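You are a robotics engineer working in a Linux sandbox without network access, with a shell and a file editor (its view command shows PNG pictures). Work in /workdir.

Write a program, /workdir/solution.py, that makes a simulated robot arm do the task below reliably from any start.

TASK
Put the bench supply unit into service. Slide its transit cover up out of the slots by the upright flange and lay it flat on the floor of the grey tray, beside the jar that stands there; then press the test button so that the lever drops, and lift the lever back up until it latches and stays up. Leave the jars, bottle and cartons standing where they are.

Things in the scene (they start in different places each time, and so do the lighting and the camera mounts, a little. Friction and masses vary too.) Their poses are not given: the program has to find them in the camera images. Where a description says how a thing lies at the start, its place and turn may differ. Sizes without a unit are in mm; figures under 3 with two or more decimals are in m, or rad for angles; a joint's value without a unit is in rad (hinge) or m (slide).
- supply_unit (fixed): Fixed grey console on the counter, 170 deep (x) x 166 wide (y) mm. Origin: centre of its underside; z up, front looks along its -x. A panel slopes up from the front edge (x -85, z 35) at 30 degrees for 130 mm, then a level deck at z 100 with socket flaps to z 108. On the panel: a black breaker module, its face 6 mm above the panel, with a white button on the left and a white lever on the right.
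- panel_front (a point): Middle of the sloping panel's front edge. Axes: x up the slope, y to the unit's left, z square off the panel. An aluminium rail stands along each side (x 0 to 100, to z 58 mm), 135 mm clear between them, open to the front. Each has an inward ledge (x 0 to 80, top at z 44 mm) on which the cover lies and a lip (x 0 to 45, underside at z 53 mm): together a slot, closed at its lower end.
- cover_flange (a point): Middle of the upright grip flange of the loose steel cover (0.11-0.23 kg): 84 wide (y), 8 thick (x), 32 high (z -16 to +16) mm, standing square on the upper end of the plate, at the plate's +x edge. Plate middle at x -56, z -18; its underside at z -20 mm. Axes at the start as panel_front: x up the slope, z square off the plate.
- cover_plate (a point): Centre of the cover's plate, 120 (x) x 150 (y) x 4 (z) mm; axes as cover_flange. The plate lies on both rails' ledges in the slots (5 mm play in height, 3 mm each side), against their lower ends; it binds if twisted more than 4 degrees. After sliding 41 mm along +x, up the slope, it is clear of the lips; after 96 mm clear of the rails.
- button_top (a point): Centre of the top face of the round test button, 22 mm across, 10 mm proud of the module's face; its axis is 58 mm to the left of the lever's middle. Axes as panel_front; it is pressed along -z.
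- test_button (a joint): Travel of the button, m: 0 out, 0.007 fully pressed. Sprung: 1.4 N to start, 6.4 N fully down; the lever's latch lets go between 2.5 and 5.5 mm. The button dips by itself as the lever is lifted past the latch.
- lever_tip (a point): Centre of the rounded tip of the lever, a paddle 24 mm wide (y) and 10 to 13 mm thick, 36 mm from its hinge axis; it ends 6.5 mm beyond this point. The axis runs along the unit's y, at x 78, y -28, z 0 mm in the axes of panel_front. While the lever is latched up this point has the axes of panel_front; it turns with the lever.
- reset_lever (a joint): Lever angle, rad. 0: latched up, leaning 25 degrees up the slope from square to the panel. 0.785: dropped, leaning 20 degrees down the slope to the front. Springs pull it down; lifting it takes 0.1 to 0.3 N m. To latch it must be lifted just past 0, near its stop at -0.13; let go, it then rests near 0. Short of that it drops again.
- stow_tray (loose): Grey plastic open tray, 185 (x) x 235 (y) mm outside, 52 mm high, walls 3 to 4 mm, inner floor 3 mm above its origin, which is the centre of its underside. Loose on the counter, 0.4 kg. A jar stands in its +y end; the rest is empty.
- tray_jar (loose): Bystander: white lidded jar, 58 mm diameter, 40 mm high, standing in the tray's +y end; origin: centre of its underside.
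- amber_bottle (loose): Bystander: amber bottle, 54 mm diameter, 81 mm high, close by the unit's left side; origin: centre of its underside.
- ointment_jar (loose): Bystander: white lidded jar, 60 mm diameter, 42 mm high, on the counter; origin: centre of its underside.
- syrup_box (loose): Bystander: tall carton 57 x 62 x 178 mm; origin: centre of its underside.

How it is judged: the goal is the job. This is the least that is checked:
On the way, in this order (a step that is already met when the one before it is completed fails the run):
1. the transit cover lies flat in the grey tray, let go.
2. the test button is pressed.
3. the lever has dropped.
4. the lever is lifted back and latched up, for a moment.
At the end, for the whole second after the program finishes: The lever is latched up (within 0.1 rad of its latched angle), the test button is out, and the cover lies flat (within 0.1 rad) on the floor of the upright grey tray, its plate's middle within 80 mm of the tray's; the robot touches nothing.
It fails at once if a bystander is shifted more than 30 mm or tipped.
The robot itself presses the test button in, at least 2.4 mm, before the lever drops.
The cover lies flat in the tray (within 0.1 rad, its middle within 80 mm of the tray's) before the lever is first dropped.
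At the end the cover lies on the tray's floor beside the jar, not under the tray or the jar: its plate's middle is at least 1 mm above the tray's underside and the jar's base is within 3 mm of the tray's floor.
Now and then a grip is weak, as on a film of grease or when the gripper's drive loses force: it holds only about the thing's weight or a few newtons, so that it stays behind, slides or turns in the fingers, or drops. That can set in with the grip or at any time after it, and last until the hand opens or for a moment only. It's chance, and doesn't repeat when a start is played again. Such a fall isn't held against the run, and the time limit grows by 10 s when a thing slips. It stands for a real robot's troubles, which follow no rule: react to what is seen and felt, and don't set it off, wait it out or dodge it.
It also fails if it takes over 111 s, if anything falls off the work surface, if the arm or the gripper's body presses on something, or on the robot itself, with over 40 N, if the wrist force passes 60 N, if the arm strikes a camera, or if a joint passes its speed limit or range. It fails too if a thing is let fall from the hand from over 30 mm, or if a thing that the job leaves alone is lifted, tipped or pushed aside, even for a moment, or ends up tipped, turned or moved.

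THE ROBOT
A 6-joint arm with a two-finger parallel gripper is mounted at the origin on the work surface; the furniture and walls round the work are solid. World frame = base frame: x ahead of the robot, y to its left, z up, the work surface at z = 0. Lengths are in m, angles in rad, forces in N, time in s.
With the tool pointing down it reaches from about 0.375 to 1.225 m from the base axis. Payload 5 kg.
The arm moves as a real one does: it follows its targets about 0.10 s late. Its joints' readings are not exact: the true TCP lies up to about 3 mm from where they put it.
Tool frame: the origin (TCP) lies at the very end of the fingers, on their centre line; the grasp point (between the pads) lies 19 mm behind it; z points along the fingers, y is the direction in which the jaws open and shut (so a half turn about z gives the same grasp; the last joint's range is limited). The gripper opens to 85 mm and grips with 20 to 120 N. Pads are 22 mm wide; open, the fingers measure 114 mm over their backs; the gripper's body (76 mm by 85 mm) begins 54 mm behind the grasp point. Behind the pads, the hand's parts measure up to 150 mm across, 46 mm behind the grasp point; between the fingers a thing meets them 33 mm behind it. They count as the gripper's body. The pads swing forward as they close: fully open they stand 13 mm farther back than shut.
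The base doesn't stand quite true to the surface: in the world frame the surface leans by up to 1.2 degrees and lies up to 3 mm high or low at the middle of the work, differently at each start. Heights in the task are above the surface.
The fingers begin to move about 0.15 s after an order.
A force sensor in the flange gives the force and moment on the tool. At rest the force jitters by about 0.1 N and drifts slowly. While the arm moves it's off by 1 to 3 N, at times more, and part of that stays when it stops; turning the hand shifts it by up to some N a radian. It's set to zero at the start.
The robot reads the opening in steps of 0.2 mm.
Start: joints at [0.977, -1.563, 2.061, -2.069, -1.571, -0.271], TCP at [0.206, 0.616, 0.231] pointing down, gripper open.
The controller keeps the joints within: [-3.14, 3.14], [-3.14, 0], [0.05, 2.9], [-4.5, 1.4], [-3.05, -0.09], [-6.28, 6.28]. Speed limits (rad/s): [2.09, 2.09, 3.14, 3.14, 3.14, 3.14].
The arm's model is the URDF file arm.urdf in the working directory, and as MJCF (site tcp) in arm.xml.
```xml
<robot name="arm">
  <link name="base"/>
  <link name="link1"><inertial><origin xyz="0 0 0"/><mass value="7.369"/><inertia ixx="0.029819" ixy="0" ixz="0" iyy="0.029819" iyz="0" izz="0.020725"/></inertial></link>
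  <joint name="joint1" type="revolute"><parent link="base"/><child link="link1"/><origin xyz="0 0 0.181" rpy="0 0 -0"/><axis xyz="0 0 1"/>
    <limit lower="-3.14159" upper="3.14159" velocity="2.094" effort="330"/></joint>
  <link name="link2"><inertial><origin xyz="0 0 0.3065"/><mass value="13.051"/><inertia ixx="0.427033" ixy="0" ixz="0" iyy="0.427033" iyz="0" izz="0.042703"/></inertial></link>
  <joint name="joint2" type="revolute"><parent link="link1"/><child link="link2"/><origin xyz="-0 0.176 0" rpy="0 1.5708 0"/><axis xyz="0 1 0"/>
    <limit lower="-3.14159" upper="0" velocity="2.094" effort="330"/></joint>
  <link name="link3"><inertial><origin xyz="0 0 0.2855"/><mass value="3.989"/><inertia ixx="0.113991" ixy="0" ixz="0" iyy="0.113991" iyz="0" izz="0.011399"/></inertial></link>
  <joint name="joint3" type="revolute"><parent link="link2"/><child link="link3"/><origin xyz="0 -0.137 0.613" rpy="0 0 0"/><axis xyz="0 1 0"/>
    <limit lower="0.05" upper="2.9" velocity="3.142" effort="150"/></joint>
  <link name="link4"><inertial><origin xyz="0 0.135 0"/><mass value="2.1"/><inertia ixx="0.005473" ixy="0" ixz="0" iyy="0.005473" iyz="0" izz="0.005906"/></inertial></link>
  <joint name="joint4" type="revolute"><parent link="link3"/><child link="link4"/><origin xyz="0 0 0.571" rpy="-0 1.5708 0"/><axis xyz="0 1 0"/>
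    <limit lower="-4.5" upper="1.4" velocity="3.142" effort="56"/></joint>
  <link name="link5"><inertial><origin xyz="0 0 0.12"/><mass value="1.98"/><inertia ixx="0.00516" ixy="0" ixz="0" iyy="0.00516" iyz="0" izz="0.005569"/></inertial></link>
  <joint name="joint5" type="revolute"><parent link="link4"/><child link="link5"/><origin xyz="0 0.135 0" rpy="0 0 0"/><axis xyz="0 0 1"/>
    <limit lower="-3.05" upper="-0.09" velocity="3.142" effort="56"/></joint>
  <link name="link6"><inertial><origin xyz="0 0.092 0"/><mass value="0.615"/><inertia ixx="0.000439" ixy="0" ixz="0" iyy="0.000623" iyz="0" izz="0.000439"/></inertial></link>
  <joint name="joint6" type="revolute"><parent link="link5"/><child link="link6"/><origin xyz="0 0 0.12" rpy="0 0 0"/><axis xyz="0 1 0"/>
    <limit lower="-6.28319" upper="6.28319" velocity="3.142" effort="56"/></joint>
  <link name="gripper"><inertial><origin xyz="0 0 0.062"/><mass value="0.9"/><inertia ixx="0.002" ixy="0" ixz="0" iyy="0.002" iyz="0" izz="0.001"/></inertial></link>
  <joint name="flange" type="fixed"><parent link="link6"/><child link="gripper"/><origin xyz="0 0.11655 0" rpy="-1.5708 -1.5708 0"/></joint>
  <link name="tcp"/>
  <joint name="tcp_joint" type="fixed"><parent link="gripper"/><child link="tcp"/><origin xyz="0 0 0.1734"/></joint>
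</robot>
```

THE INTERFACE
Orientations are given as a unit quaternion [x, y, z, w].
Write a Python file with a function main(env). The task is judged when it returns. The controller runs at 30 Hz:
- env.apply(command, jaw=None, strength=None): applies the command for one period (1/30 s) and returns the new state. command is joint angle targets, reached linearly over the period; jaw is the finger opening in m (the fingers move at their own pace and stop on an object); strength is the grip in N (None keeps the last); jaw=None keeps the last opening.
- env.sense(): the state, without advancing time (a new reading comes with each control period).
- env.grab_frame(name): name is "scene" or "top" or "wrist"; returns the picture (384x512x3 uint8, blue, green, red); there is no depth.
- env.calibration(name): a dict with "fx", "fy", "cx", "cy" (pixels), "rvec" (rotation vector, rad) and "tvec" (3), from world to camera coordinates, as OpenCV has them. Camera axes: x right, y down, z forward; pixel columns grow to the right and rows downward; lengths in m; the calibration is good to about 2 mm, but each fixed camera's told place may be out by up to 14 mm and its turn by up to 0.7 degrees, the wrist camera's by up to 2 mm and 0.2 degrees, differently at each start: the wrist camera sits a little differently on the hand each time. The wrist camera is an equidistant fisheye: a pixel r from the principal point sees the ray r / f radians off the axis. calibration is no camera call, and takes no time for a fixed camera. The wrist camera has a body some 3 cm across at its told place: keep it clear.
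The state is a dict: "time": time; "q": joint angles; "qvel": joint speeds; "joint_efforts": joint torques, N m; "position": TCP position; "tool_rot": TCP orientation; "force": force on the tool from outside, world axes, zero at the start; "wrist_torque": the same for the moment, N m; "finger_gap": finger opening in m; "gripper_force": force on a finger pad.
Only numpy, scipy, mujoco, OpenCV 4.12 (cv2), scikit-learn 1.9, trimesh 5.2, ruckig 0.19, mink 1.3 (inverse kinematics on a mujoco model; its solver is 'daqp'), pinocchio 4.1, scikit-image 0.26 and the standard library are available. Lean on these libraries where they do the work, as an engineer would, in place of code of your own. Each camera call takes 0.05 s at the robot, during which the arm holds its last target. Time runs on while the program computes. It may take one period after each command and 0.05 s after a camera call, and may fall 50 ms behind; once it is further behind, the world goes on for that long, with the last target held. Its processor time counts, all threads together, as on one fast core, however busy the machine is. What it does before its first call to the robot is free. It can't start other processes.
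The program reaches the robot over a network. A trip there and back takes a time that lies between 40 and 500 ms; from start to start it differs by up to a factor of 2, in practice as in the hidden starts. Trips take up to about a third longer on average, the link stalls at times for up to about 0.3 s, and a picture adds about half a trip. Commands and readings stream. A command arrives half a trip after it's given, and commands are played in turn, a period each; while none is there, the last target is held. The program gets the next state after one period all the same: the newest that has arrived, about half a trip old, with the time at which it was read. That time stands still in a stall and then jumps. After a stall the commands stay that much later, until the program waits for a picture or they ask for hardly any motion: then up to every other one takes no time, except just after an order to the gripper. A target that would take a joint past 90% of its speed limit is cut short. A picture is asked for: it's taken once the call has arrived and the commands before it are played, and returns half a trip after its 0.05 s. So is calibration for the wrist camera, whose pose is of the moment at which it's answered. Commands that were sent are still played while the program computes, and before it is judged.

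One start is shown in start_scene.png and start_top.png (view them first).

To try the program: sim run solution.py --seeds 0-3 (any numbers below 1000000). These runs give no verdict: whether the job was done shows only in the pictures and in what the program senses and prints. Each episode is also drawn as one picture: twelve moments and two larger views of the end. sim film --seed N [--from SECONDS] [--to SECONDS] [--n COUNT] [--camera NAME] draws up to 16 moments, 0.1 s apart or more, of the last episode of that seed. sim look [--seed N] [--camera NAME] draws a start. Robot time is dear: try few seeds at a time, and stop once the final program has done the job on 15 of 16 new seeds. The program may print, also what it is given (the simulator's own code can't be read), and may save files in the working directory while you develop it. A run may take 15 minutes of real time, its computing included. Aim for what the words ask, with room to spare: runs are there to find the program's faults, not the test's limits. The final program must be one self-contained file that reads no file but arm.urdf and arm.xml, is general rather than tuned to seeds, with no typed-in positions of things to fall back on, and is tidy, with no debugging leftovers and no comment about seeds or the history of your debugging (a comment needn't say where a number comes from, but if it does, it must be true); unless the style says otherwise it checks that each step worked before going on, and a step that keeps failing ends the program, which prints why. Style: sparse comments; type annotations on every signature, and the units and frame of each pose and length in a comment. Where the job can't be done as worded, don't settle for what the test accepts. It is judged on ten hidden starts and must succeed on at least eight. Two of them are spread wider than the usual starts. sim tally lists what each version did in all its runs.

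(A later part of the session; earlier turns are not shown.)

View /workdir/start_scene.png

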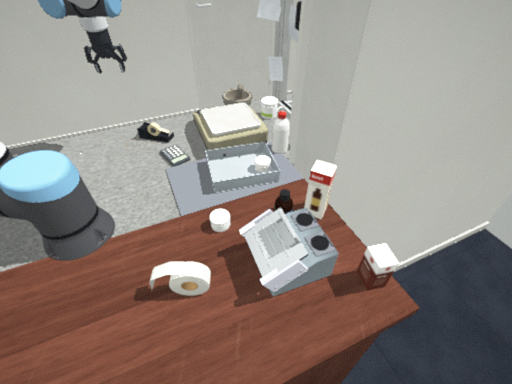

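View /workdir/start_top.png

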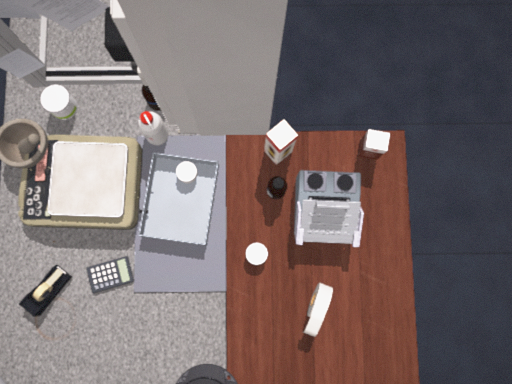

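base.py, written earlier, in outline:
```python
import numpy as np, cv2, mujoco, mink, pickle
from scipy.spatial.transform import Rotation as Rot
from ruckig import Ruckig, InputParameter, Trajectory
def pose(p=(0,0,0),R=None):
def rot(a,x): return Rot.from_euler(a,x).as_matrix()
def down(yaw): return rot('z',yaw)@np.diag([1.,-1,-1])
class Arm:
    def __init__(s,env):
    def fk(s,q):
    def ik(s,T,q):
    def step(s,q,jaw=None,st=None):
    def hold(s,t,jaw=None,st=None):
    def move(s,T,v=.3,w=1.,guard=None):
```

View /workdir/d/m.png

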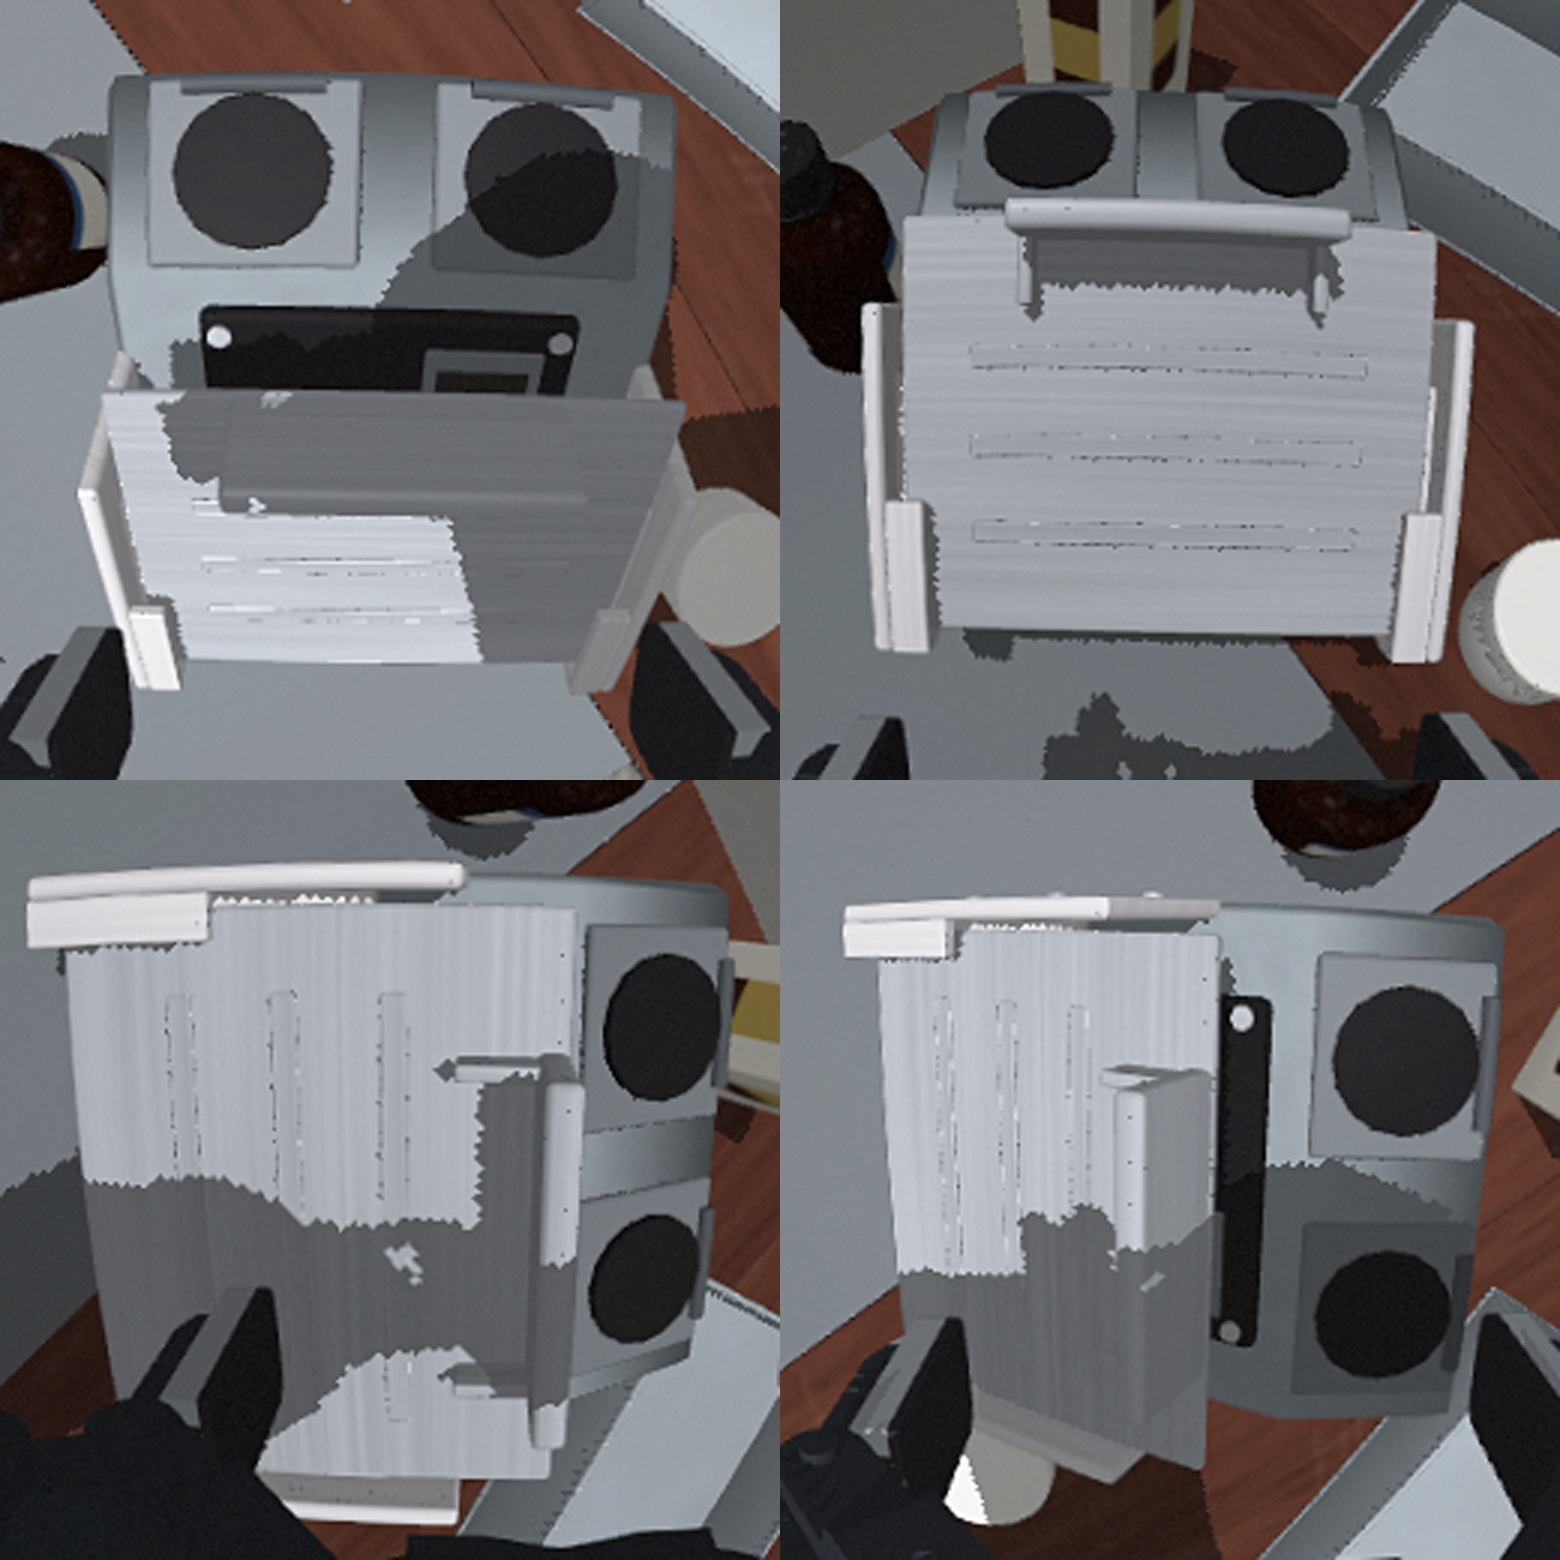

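```bash
cd /workdir; cat > d/tri.py <<'E'
import sys;sys.path.insert(0,'.')
from base import *
from scipy.optimize import least_squares
p=pickle.load(open('d/p1.pkl','rb'))[0][2:]
def proj(v,X):
    x=(X-v['C'][:3,3])@v['C'][:3,:3];r=np.hypot(x[...,0],x[...,1]);t=np.arctan2(r,x[...,2]);c=v['c']
    return x[...,:2]*(t/r*c['fx'])[...,None]+[c['cx'],c['cy']]
off={2:(140,30,0,0),3:(140,0,780,0),5:(90,70,0,780),6:(120,60,780,780)}
obs=dict(dl={2:(253,170),3:(1050,141),5:(663,1027),6:(1406,1061)},dr={2:(542,180),3:(1286,147),5:(644,1279),6:(1382,1314)},
sl={2:(219,337),6:(1242,1018)},sr={2:(560,344),6:(1230,1331)},ml={2:(202,307),6:(1272,998)},mr={2:(579,315),6:(1258,1346)},
pl={2:(104,394),3:(904,217),5:(577,908),6:(1219,936)},pr={2:(685,402),3:(1436,232),5:(549,1478)},
rl={2:(80,488),3:(863,305),5:(465,865),6:(1108,898)},rr={3:(1473,323),5:(457,1523)},
ll={2:(165,607),3:(923,503),5:(208,940),6:(948,956)},lr={2:(598,611),3:(1407,515)},
l0={2:(180,689),3:(928,651),5:(29,947),6:(845,954)},r0={2:(571,693),3:(1393,661)},ro={3:(876,648),5:(28,879),6:(845,907)},
fl={2:(219,498),3:(1006,213),5:(565,1083),6:(1128,1089)},fr={2:(587,498),3:(1351,223),5:(547,1447)})
X={}
for k,o in obs.items():
    f=lambda x:np.concatenate([proj(p[i],x)-((np.array(u)-off[i][2:]+.5)/3-.5+off[i][:2]) for i,u in o.items()])
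    r=least_squares(f,[.53,-.06,.1]);X[k]=r.x;print(k,r.x.round(4),np.abs(r.fun).max().round(1))
known=dict(pl=(124,75,48),pr=(124,-75,48),ll=(45,67.5,57),lr=(45,-67.5,57),l0=(0,67.5,57),r0=(0,-67.5,57),fl=(120,42,80),fr=(120,-42,80))
A=np.array([(PANEL@[*np.array(v)/1e3,1])[:3] for v in known.values()]);B=np.array([X[k] for k in known])
R=Rot.align_vectors(B-B.mean(0),A-A.mean(0))[0];U=pose(B.mean(0)-R.apply(A.mean(0)),R.as_matrix());print(U[:3,3],R.as_euler('xyz',degrees=True))
for k,x in X.items():print(k,((inv(U)@[*x,1])[:3]*1e3).round(1),((inv(U@PANEL)@[*x,1])[:3]*1e3).round(1))
np.save('d/U0.npy',U)
E
python d/tri.py;  python -c "
import pickle,cv2,numpy as np
p=pickle.load(open('d/p1.pkl','rb'))[0]
im=[x['im'] for x in p[2:]]
z=lambda i,x,y:cv2.resize(im[i][y:y+280,x:x+280],None,fx=3,fy=3,interpolation=cv2.INTER_CUBIC)
cv2.imwrite('d/m.png',np.hstack([z(10,120,30),z(11,120,40)]))"
```

View /workdir/d/m.png

```text
dl [ 0.5986 -0.0719  0.1152] 1.4
dr [ 0.5515 -0.1359  0.115 ] 1.1
sl [ 0.5667 -0.0362  0.1155] 0.0
sr [ 0.5096 -0.1145  0.1135] 0.1
ml [ 0.5766 -0.0367  0.1122] 0.2
mr [ 0.5139 -0.1236  0.1145] 0.0
pl [ 0.5733 -0.0111  0.1494] 2.0
pr [ 0.4861 -0.1307  0.148 ] 1.7
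rl [0.5573 0.0114 0.1458] 2.3
rr [ 0.459  -0.119   0.1475] 1.3
ll [0.51   0.027  0.1165] 1.6
lr [ 0.43   -0.0816  0.1126] 0.1
l0 [0.4788 0.0504 0.0981] 1.0
r0 [ 0.3986 -0.0578  0.0958] 0.4
ro [0.4879 0.0624 0.0981] 1.4
fl [ 0.5387 -0.0263  0.1745] 1.6
fr [ 0.4903 -0.0937  0.1731] 1.5
[ 0.53008137 -0.06855994  0.0090205 ] [  0.93069192   1.06903516 -36.12855466]
dl [ 55.3  39.5 106.6] [157.3  39.5  -8.2]
dr [ 55.1 -40.  107.7] [157.7 -40.   -7. ]
sl [  8.5  49.4 105.9] [116.4  49.4  14.6]
sr [  8.6 -47.5 105.4] [116.3 -47.5  14.2]
ml [ 16.9  54.8 102.7] [122.1  54.8   7.7]
mr [ 17.4 -52.3 106.7] [124.6 -52.3  10.9]
pl [ -1.6  74.1 139.2] [124.3  74.1  48.5]
pr [ -1.5 -73.8 140.1] [124.9 -73.8  49.3]
rl [-27.7  82.8 135. ] [99.6 82.8 57.9]
rr [-30.3 -80.4 139.2] [ 99.5 -80.4  62.9]
ll [-74.5  67.1 105. ] [44.1 67.1 55.4]
lr [-75.  -67.9 103.3] [ 42.8 -67.9  54.2]
l0 [-113.2   67.2   86. ] [ 1.  67.2 58.2]
r0 [-114.2  -67.4   85.8] [  0.1 -67.4  58.6]
ro [-112.9   82.3   85.6] [ 1.1 82.3 57.8]
fl [-21.   41.9 164.4] [120.1  41.9  80.1]
fr [-20.4 -41.2 164.4] [120.7 -41.2  79.7]
```

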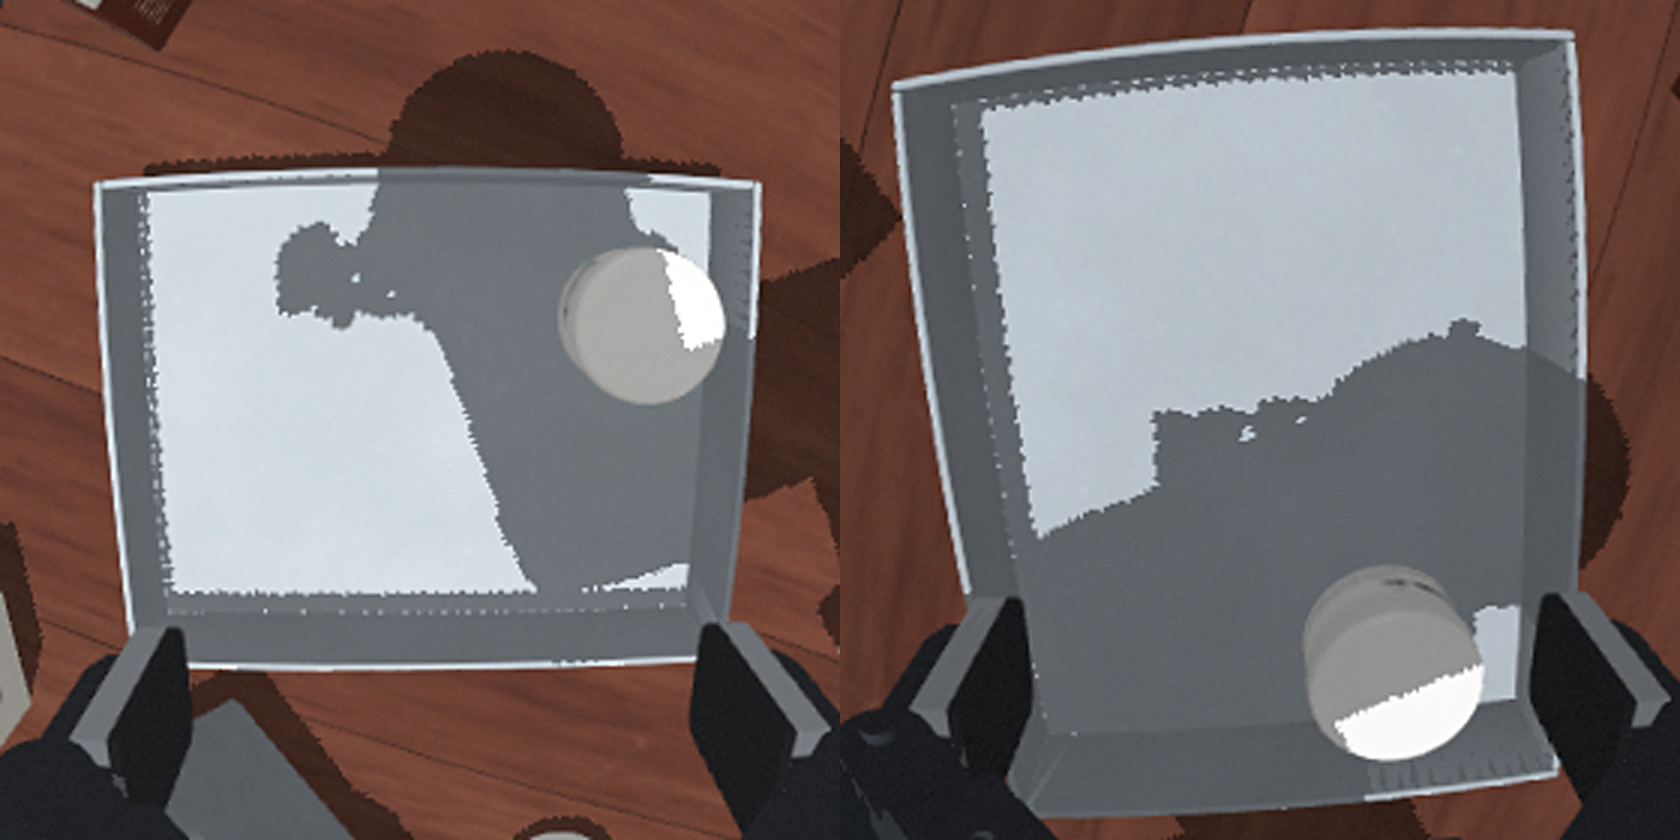

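```bash
cd /workdir; mkdir -p src; cat > src/a_geom.py <<'E'
"""Put the bench supply unit into service: stow its cover, trip the breaker and reset it.

Lengths are in m, angles in rad, forces in N and times in s unless a comment says otherwise.
A Pose is a 4x4 matrix. Frames: world, tool, unit, panel (panel_front), cover (cover_flange)
and tray, all as in the task.
"""
from __future__ import annotations

from dataclasses import dataclass, replace
from typing import Any, Callable, Iterable, Sequence

import cv2
import mink
import mujoco
import numpy as np
from ruckig import InputParameter, Ruckig, Trajectory
from scipy.optimize import least_squares
from scipy.spatial.transform import Rotation

Array = np.ndarray
Pose = np.ndarray
Vector = Sequence[float]
inv = np.linalg.inv
norm = np.linalg.norm
cv2.setNumThreads(1)


class Failure(Exception):
    """A step that could not be completed."""


def pose(position: Vector = (0, 0, 0), turn: Vector = (0, 0, 0)) -> Pose:
    # position: m, turn: rotation vector in rad, both in the parent frame
    result = np.eye(4)
    result[:3, :3] = Rotation.from_rotvec(turn).as_matrix()
    result[:3, 3] = position
    return result


def shifted(frame: Pose, offset: Vector) -> Pose:
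    # offset: m, in the frame that `frame` is given in
    return pose(offset) @ frame


def place(frame: Pose, points: Array | Vector) -> Array:
    # points: m, from `frame` into its parent
    return np.asarray(points) @ frame[:3, :3].T + frame[:3, 3]


def turn_of(frame: Pose) -> Array:
    return Rotation.from_matrix(frame[:3, :3]).as_rotvec()


def tilt_of(frame: Pose) -> float:
    return float(np.arccos(np.clip(frame[2, 2], -1, 1)))


def yaw_of(frame: Pose) -> float:
    return float(np.arctan2(frame[1, 0], frame[0, 0]))


def facing(position: Vector, yaw: float) -> Pose:
    # tool pose pointing along the parent's -z; position: m, yaw: rad, of the camera's side
    return pose(position, (0, 0, yaw)) @ pose(turn=(np.pi, 0, 0))


PANEL = pose((-0.085, 0, 0.035), (0, -np.pi / 6, 0))  # panel in the unit frame, m
SEATED = PANEL @ pose((0.120, 0, 0.064))  # cover in its slots, unit frame, m


E
cat > src/b_vision.py <<'E'
# ---------------------------------------------------------------- edge models

DARK, BRIGHT, EITHER = 1, -1, 0  # how the inner side of an edge looks against the outer


@dataclass
class Box:
    frame: Pose  # in the owner's frame, m
    low: Vector  # corners in `frame`, m
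    high: Vector


@dataclass
class Model:
    points: Array  # (pieces, 5, 3): short pieces of edge, model frame, m
    outward: Array  # (pieces, 3): direction from the inner to the outer side, model frame
    shade: Array  # (pieces,): DARK, BRIGHT or EITHER
    solids: list[Box]  # what hides edges, model frame

    def __add__(self, other: Model) -> Model:
        return Model(np.concatenate([self.points, other.points]),
                     np.concatenate([self.outward, other.outward]),
                     np.concatenate([self.shade, other.shade]), self.solids + other.solids)

    def at(self, frame: Pose) -> Model:
        # frame: the model in its new parent frame, m
        return Model(place(frame, self.points), self.outward @ frame[:3, :3].T, self.shade,
                     [replace(box, frame=frame @ box.frame) for box in self.solids])


def solid(low: Vector, high: Vector) -> Model:
    # corners: mm, model frame
    box = Box(np.eye(4), np.minimum(low, high) / 1000, np.maximum(low, high) / 1000)
    return Model(np.zeros((0, 5, 3)), np.zeros((0, 3)), np.zeros(0), [box])


def line(start: Vector, end: Vector, outward: Vector, shade: int) -> Model:
    # start, end: mm, model frame
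    count = max(1, round(norm(np.subtract(end, start)) / 15))
    points = np.linspace(start, end, 5 * count + 2)[1:-1].reshape(count, 5, 3) / 1000
    return Model(points, np.tile(outward, (count, 1)).astype(float), np.full(count, shade), [])


def circle(centre: Vector, radius: float, shade: int) -> Model:
    # centre, radius: mm, model frame, square to its z
    angle = np.linspace(0, 2 * np.pi, 60, endpoint=False).reshape(12, 5)
    radial = np.stack([np.cos(angle), np.sin(angle), 0 * angle], axis=-1)
    return Model((centre + radius * radial) / 1000, radial[:, 2], np.full(12, shade), [])


def rectangle(xs: Vector, ys: Vector, z: float, shade: int) -> Model:
    # xs, ys: (low, high), z: mm, model frame
    return union([line((x, ys[0], z), (x, ys[1], z), (s, 0, 0), shade) for x, s in zip(xs, (-1, 1))]
                 + [line((xs[0], y, z), (xs[1], y, z), (0, s, 0), shade) for y, s in zip(ys, (-1, 1))])


def union(parts: Sequence[Model]) -> Model:
    return sum(parts[1:], parts[0])


def rail(side: int) -> Model:
    # mm, panel frame
    return union([line((2, 82 * side, 57.5), (98, 82 * side, 57.5), (0, side, 0), BRIGHT),
                  line((1, 67.5 * side, 56.5), (44, 67.5 * side, 56.5), (0, -side, 0), BRIGHT),
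                  line((0, 68 * side, 56.5), (0, 81 * side, 56.5), (-1, 0, 0), BRIGHT),
                  line((45, 68 * side, 56.5), (45, 77 * side, 56.5), (1, 0, 0), BRIGHT),
                  solid((0, 78 * side, 0), (100, 82 * side, 57)),
                  solid((0, 67.5 * side, 53), (45, 78 * side, 56)),
                  solid((0, 67.5 * side, 40), (80, 78 * side, 44))])


def tray_model() -> Model:
    # mm, tray frame
    walls = [solid((89 * s, -117, 0), (92 * s, 117, 51)) + solid((-92, 114 * s, 0), (92, 117 * s, 51))
             for s in (-1, 1)]
    return union([rectangle((-92.5, 92.5), (-117.5, 117.5), 51.5, EITHER),
                  rectangle((-89, 89), (-114, 114), 51.5, DARK),
                  rectangle((-89, 89), (-114, 114), 3, BRIGHT), *walls])


def hand_solids(gap: float) -> list[Box]:
    # gap: finger opening, m; the boxes are in the tool frame
    half = gap * 500  # mm
    tip = -13 * (gap / 0.085) ** 2  # mm
    parts = [solid((-42, -46, -170), (42, 46, -70))]
    for side in (-1, 1):
        parts += [solid((-13, (half - 2) * side, -60), (13, (half + 17) * side, tip + 3)),
                  solid((-22, 0.5 * half * side, -100), (22, (half + 40) * side, tip - 36))]
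    return union(parts).solids


# Models in mm. The sizes that the task leaves out were measured in wrist pictures.
SOCKETS = circle((55.5, 40, 107.5), 23, DARK) + circle((55.5, -40, 107.5), 23, DARK)  # unit frame
MODULE = rectangle((33, 123), (-54, 54), 6, DARK)  # panel frame
UNIT = SOCKETS + (rail(1) + rail(-1) + MODULE).at(PANEL)  # unit frame
COVER = union([rectangle((-116, 4), (-75, 75), -16.3, EITHER),  # cover frame
               rectangle((-4, 4), (-42, 42), 14.5, EITHER),
               solid((-116, -75, -20), (4, 75, -16.5)), solid((-3.5, -42, -16), (3.5, 42, 14))])
COVERED_UNIT = UNIT + COVER.at(SEATED)  # unit frame
TRAY = tray_model()
JAR = circle((0, 0, 42.5), 29, BRIGHT)  # lid of the jar in the tray, from the tray's underside


# ---------------------------------------------------------------- vision

@dataclass
class View:
    image: Array  # BGR, float32
    camera: Pose  # world frame, m
    focal: Array  # px
    centre: Array  # px
    fisheye: bool
    solids: list[Box]  # the hand, world frame

    def project(self, points: Array) -> Array:
        # points: m, world frame; returns px
        local = (points - self.camera[:3, 3]) @ self.camera[:3, :3]
        if self.fisheye:
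            radius = np.hypot(local[..., 0], local[..., 1]) + 1e-12
            scale = np.arctan2(radius, local[..., 2]) / radius
        else:
            scale = 1 / np.maximum(local[..., 2], 1e-6)
        return local[..., :2] * scale[..., None] * self.focal + self.centre

    def sample(self, pixels: Array) -> Array:
        grid = pixels.reshape(len(pixels), -1, 2).astype(np.float32)
        colours = cv2.remap(self.image, grid, None, cv2.INTER_LINEAR, borderMode=cv2.BORDER_REPLICATE)
        return colours.reshape(*pixels.shape[:-1], 3)

    def sees(self, points: Array, solids: Iterable[Box] = ()) -> Array:
        # points: (n, 3), m, world frame, as are the solids
        pixels = self.project(points)
        seen = np.all((pixels > 4) & (pixels < np.array(self.image.shape[1::-1]) - 5), axis=1)
        for box in [*self.solids, *solids]:
            local = inv(box.frame)
            start = place(local, points)
            ray = place(local, self.camera[:3, 3]) - start + 1e-12
            a, b = (box.low - start) / ray, (box.high - start) / ray
            enter = np.maximum(np.minimum(a, b).max(axis=1), 0)
            leave = np.minimum(np.maximum(a, b).min(axis=1), 1)
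            seen &= (leave - enter) * norm(ray, axis=1) < 0.001
        return seen


@dataclass
class Fit:
    pose: Pose  # model in the world frame, m
    support: float  # share of the visible edge pieces that were found where the pose puts them


def saturate(contrast: Array) -> Array:
    return contrast ** 2 / (contrast ** 2 + 0.025 ** 2)


def match_edges(view: View, model: Model, others: Sequence[Box], reach: float) -> tuple[Array, ...]:
    """For each visible piece of a model in the world frame, find its edge within `reach` px."""
    seen = view.sees(model.points[:, ::2].reshape(-1, 3), [*model.solids, *others])
    index = np.flatnonzero(seen.reshape(-1, 3).all(axis=1))
    if not len(index):
        return index, np.zeros((0, 2)), np.zeros(0), np.zeros(0), np.zeros(0)
    points = model.points[index]
    pixels = view.project(points)
    along = np.gradient(pixels, axis=1)
    normal = along[..., ::-1] * (1, -1) / (norm(along, axis=-1, keepdims=True) + 1e-9)
    outward = view.project(points[:, 2] + 0.001 * model.outward[index]) - pixels[:, 2]
    normal *= np.sign(np.sum(outward * normal[:, 2], axis=1))[:, None, None]

    steps = np.arange(-reach - 1, reach + 1.01, 0.5)  # px
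    profile = view.sample(pixels[:, :, None] + normal[:, :, None] * steps[:, None]).mean(axis=1)
    slope = profile[:, 2:] - profile[:, :-2]
    shade = model.shade[index, None]
    strength = np.where(shade == EITHER, norm(slope, axis=-1) / np.sqrt(3),
                        np.maximum(shade * slope.mean(axis=-1), 0))
    left, middle, right = strength[:, :-2], strength[:, 1:-1], strength[:, 2:]
    quality = saturate(middle / (profile[:, 2:-2].mean(axis=-1) + 30)) * (middle >= left) * (middle > right)
    rank = quality * middle ** 0.25 * np.exp(-0.5 * (steps[2:-2] / reach) ** 2)
    best = np.arange(len(index)), rank.argmax(axis=1)
    fraction = (right - left)[best] / np.maximum(2 * (2 * middle - left - right)[best], 1e-6)
    offset = steps[2:-2][best[1]] + 0.5 * np.clip(fraction, -0.5, 0.5)
    normal = normal[:, 2]
    return index, normal, np.sum(normal * pixels[:, 2], axis=1) + offset, offset, quality[best]


def support(model: Model, views: Sequence[View], others: Sequence[Box] = ()) -> float:
    # model, others: world frame
    found = [match_edges(view, model, others, 2.0) for view in views]
    scores = np.concatenate([quality * np.exp(-0.5 * offset ** 2) for *_, offset, quality in found])
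    return float(scores.sum() / max(len(scores), 0.3 * len(model.shade) * len(views)))


def refine(model: Model, views: Sequence[View], guess: Pose, spread: Vector,
           reaches: Vector = (6, 4, 3, 2, 2), others: Sequence[Box] = ()) -> Fit:
    """Fit a model's pose to the edges in the views."""
    # guess, others: world frame; spread: doubt along (m) and about (rad) the model's x, y, z
    spread = np.asarray(spread)
    change = np.zeros(6)  # in units of spread

    def moved(x: Array) -> Pose:
        return guess @ pose(x[:3] * spread[:3], x[3:] * spread[3:])

    def residuals(x: Array) -> Array:
        frame, parts = moved(x), [x]
        for view, (index, normal, target, _, quality) in zip(views, found):
            error = np.sum(view.project(place(frame, model.points[index, 2])) * normal, axis=1) - target
            parts.append(2 * quality * error / np.sqrt(1 + (error / (0.35 * reach)) ** 2))
        return np.concatenate(parts)

    for reach in reaches:
        found = [match_edges(view, model.at(moved(change)), others, reach) for view in views]
        change = least_squares(residuals, change, method="lm", max_nfev=30, diff_step=1e-4).x
    return Fit(moved(change), support(model.at(moved(change)), views, others))


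def sweep(model: Model, view: View, centre: Vector, extent: Vector, yaws: Array, step: float,
          count: int) -> list[Pose]:
    """The best `count` poses of an upright model on a level grid, by edge agreement."""
    # centre: m, world frame; extent: half sizes along world x and y, m; step: m
    points = model.points[:, 2]
    pad = int(norm(points[:, :2], axis=1).max() / step) + 2
    half = (np.asarray(extent) / step).astype(int)
    xs, ys = (centre[i] + step * np.arange(-half[i] - pad, half[i] + pad + 1) for i in (0, 1))
    layers = np.round(points[:, 2] / (3 * step)).astype(int)
    slopes, maps = {}, {}
    for layer in set(layers):
        z = centre[2] + points[layers == layer, 2].mean()
        grid = np.stack(np.broadcast_arrays(xs[:, None], ys, z), axis=-1)
        flat = cv2.GaussianBlur(np.log(view.sample(view.project(grid)) + 30), (0, 0), 0.6)
        slopes[layer] = np.gradient(flat, axis=(0, 1))

    def agreement(layer: int, sector: int, shade: int) -> Array:
        if (layer, sector, shade) not in maps:
            (dx, dy), angle = slopes[layer], sector * np.pi / 12
            c, s = float(np.cos(angle)), float(np.sin(angle))
            across, along = c * dx + s * dy, c * dy - s * dx
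            mean = np.full((1, 3), 1 / 3)
            across = cv2.transform(np.abs(across) if shade == EITHER else shade * across, mean)
            clean = np.maximum(across - 1.5 * cv2.transform(np.abs(along), mean), 0)
            maps[layer, sector, shade] = cv2.GaussianBlur(clean / (clean + 0.05), (0, 0), 0.7)
        return maps[layer, sector, shade]

    size = 2 * half + 1
    scores = np.zeros((len(yaws), *size), np.float32)
    for score, yaw in zip(scores, yaws):
        turned = model.at(pose(turn=(0, 0, yaw)))
        cells = np.round(turned.points[:, 2, :2] / step).astype(int) + pad
        sectors = np.round(np.arctan2(turned.outward[:, 1], turned.outward[:, 0]) * 12 / np.pi).astype(int)
        for (i, j), layer, sector, shade in zip(cells, layers, sectors, model.shade):
            score += agreement(layer, sector % (24 if shade else 12), int(shade))[i:i + size[0], j:j + size[1]]
    poses = []
    for _ in range(count):
        k, i, j = np.unravel_index(scores.argmax(), scores.shape)
        poses.append(pose((xs[i + pad], ys[j + pad], centre[2]), (0, 0, yaws[k])))
        scores[max(k - 2, 0):k + 3, max(i - 2, 0):i + 3, max(j - 2, 0):j + 3] = 0
    return poses


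def best_fit(fits: Iterable[Fit]) -> Fit:
    return max(fits, key=lambda fit: fit.support)


E
cat > d/vis.py <<'E'
import pickle,time,sys,types
mod=types.ModuleType('sol');sys.modules['sol']=mod
import glob
exec(''.join(open(f).read() for f in sorted(glob.glob('src/[a-y]_*.py'))),mod.__dict__)
from sol import *
def mk(p):
    c=p['c'];w=p['name']=='wrist'
    return View(cv2.GaussianBlur(p['im'].astype('f4'),(0,0),.6),p['C'],np.array([c['fx'],c['fy']]),np.array([c['cx'],c['cy']]),w,[replace(b,frame=p['T']@b.frame) for b in hand_solids(p['s']['finger_gap'])] if w else [])
def draw(v,models,k=2,others=()):
    o=cv2.resize(np.clip(v.image,0,255).astype('u1'),None,fx=k,fy=k,interpolation=cv2.INTER_CUBIC)
    for m in models:
        P=m.points.reshape(-1,3);s=v.sees(P,[*m.solids,*others])
        for u in v.project(P[s]): cv2.circle(o,tuple(np.round(((u+.5)*k-.5)*16).astype(int)),10,(0,255,0),-1,cv2.LINE_AA,4)
    return o
def tile(ims,n,f='d/m.png'):
    ims=list(ims)
    while len(ims)%n: ims.append(0*ims[0])
    cv2.imwrite(f,np.vstack([np.hstack(ims[i:i+n]) for i in range(0,len(ims),n)]))
def fmt(T): return f"{(T[:3,3]*1e3).round(1)} {Rotation.from_matrix(T[:3,:3]).as_euler('xyz',degrees=True).round(2)}"
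E
cat > d/t1.py <<'E'
exec(open('d/vis.py').read())
p=pickle.load(open('d/p1.pkl','rb'))[0];V=[mk(x) for x in p]
U=np.load('d/U0.npy');S=(.01,.01,.01,.02,.02,.05)
t=time.time();f=refine(COVERED_UNIT,V[3:12],U,S);print(fmt(f.pose),f.support,time.time()-t);U=f.pose
for v in V[3:12]:
    f=refine(COVERED_UNIT,[v],U,S);print(fmt(f.pose@SEATED),f.support)
for M,ya in((COVERED_UNIT,np.arange(-90,90,4)),(TRAY,np.arange(0,180,3))):
    t=time.time();c=sweep(M,V[0],(.6,0,0),(.35,.65),np.radians(ya),.004,4);print(time.time()-t)
    fs=[refine(M,V[:1],g,(.01,.01,1e-4,1e-4,1e-4,.05),(3,2,2)) for g in c]
    for f in fs:print(fmt(f.pose),f.support)
T=best_fit(fs).pose
c=sweep(TRAY,V[12],T[:3,3],(.035,.035),yaw_of(T)+np.radians([-2,0,2]),.002,3)
for g in c:
    f=refine(TRAY,V[12:],g,S);print(fmt(g),fmt(f.pose),f.support)
T=refine(TRAY,V[12:],c[0],S).pose
for v in V[12:]:print(fmt(refine(TRAY,[v],T,S).pose))
tile([draw(V[i],[COVERED_UNIT.at(U),TRAY.at(T)],3)[:900,350:1200] for i in (4,5,7,12)],2)
np.save('d/U0.npy',U);np.save('d/T0.npy',T)
E
python d/t1.py
```

View /workdir/d/m.png

```text
[529.9 -69.2  10.2] [  0.42   0.97 -35.93] 0.5491717023840073 0.26726722717285156
[518.1 -63.4 157.6] [  2.15 -29.43 -37.37] 0.6404235983868256
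[521.7 -64.6 160. ] [  0.55 -26.15 -36.45] 0.6047291359255442
[521.8 -63.5 158.8] [  0.1  -28.56 -36.45] 0.724645349233508
[521.8 -64.6 159. ] [ -1.16 -28.69 -36.75] 0.7397782144492856
[521.9 -64.5 158.9] [ -0.67 -28.97 -36.41] 0.6627630607295991
[520.7 -63.3 157.7] [ -1.   -29.35 -36.26] 0.6187267560786295
[521.2 -62.9 156.5] [  0.14 -29.52 -35.01] 0.5394091802601778
[522.1 -65.4 159.8] [  1.43 -28.75 -36.12] 0.7663688494471359
[521.1 -64.4 159.8] [  1.39 -29.23 -35.86] 0.6791214641442581
0.37599730491638184
[540.3 -71.5   0. ] [  0.     0.   -36.23] 0.639062563798132
[899.5 258.5  -0. ] [0.   0.   2.78] 0.36530670555661815
[900.  247.9   0. ] [-0.    0.    1.72] 0.38515663884327656
[902.2 270.2   0. ] [ 0.   -0.   -0.46] 0.36796674985928646
0.1788957118988037
[ 523.5 -341.3    0. ] [  0.     0.   110.68] 0.6298328456599214
[ 513.4 -344.3    0. ] [ -0.     0.   110.15] 0.44508527375849305
[ 536.7 -336.2    0. ] [ -0.     0.   110.75] 0.44934502087037725
[ 518.  -327.1    0. ] [  0.    0.  110.8] 0.42474056596632653
[ 517.5 -339.3    0. ] [  0.     0.   110.68] [ 516.4 -339.5    7.6] [ -0.78   0.24 111.58] 0.7492498228840612
[ 517.5 -345.3    0. ] [  0.     0.   110.68] [ 516.8 -345.7    2.4] [  3.58   0.56 111.79] 0.4601308239704484
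[ 517.5 -333.3    0. ] [  0.     0.   110.68] [ 516.4 -339.5    7.6] [ -0.8    0.24 111.59] 0.7487068579368178
[ 517.  -338.9    8. ] [ 5.5000e-01 -6.0000e-02  1.1157e+02]
[ 516.  -339.6    9.1] [ -0.71  -0.49 111.54]
```

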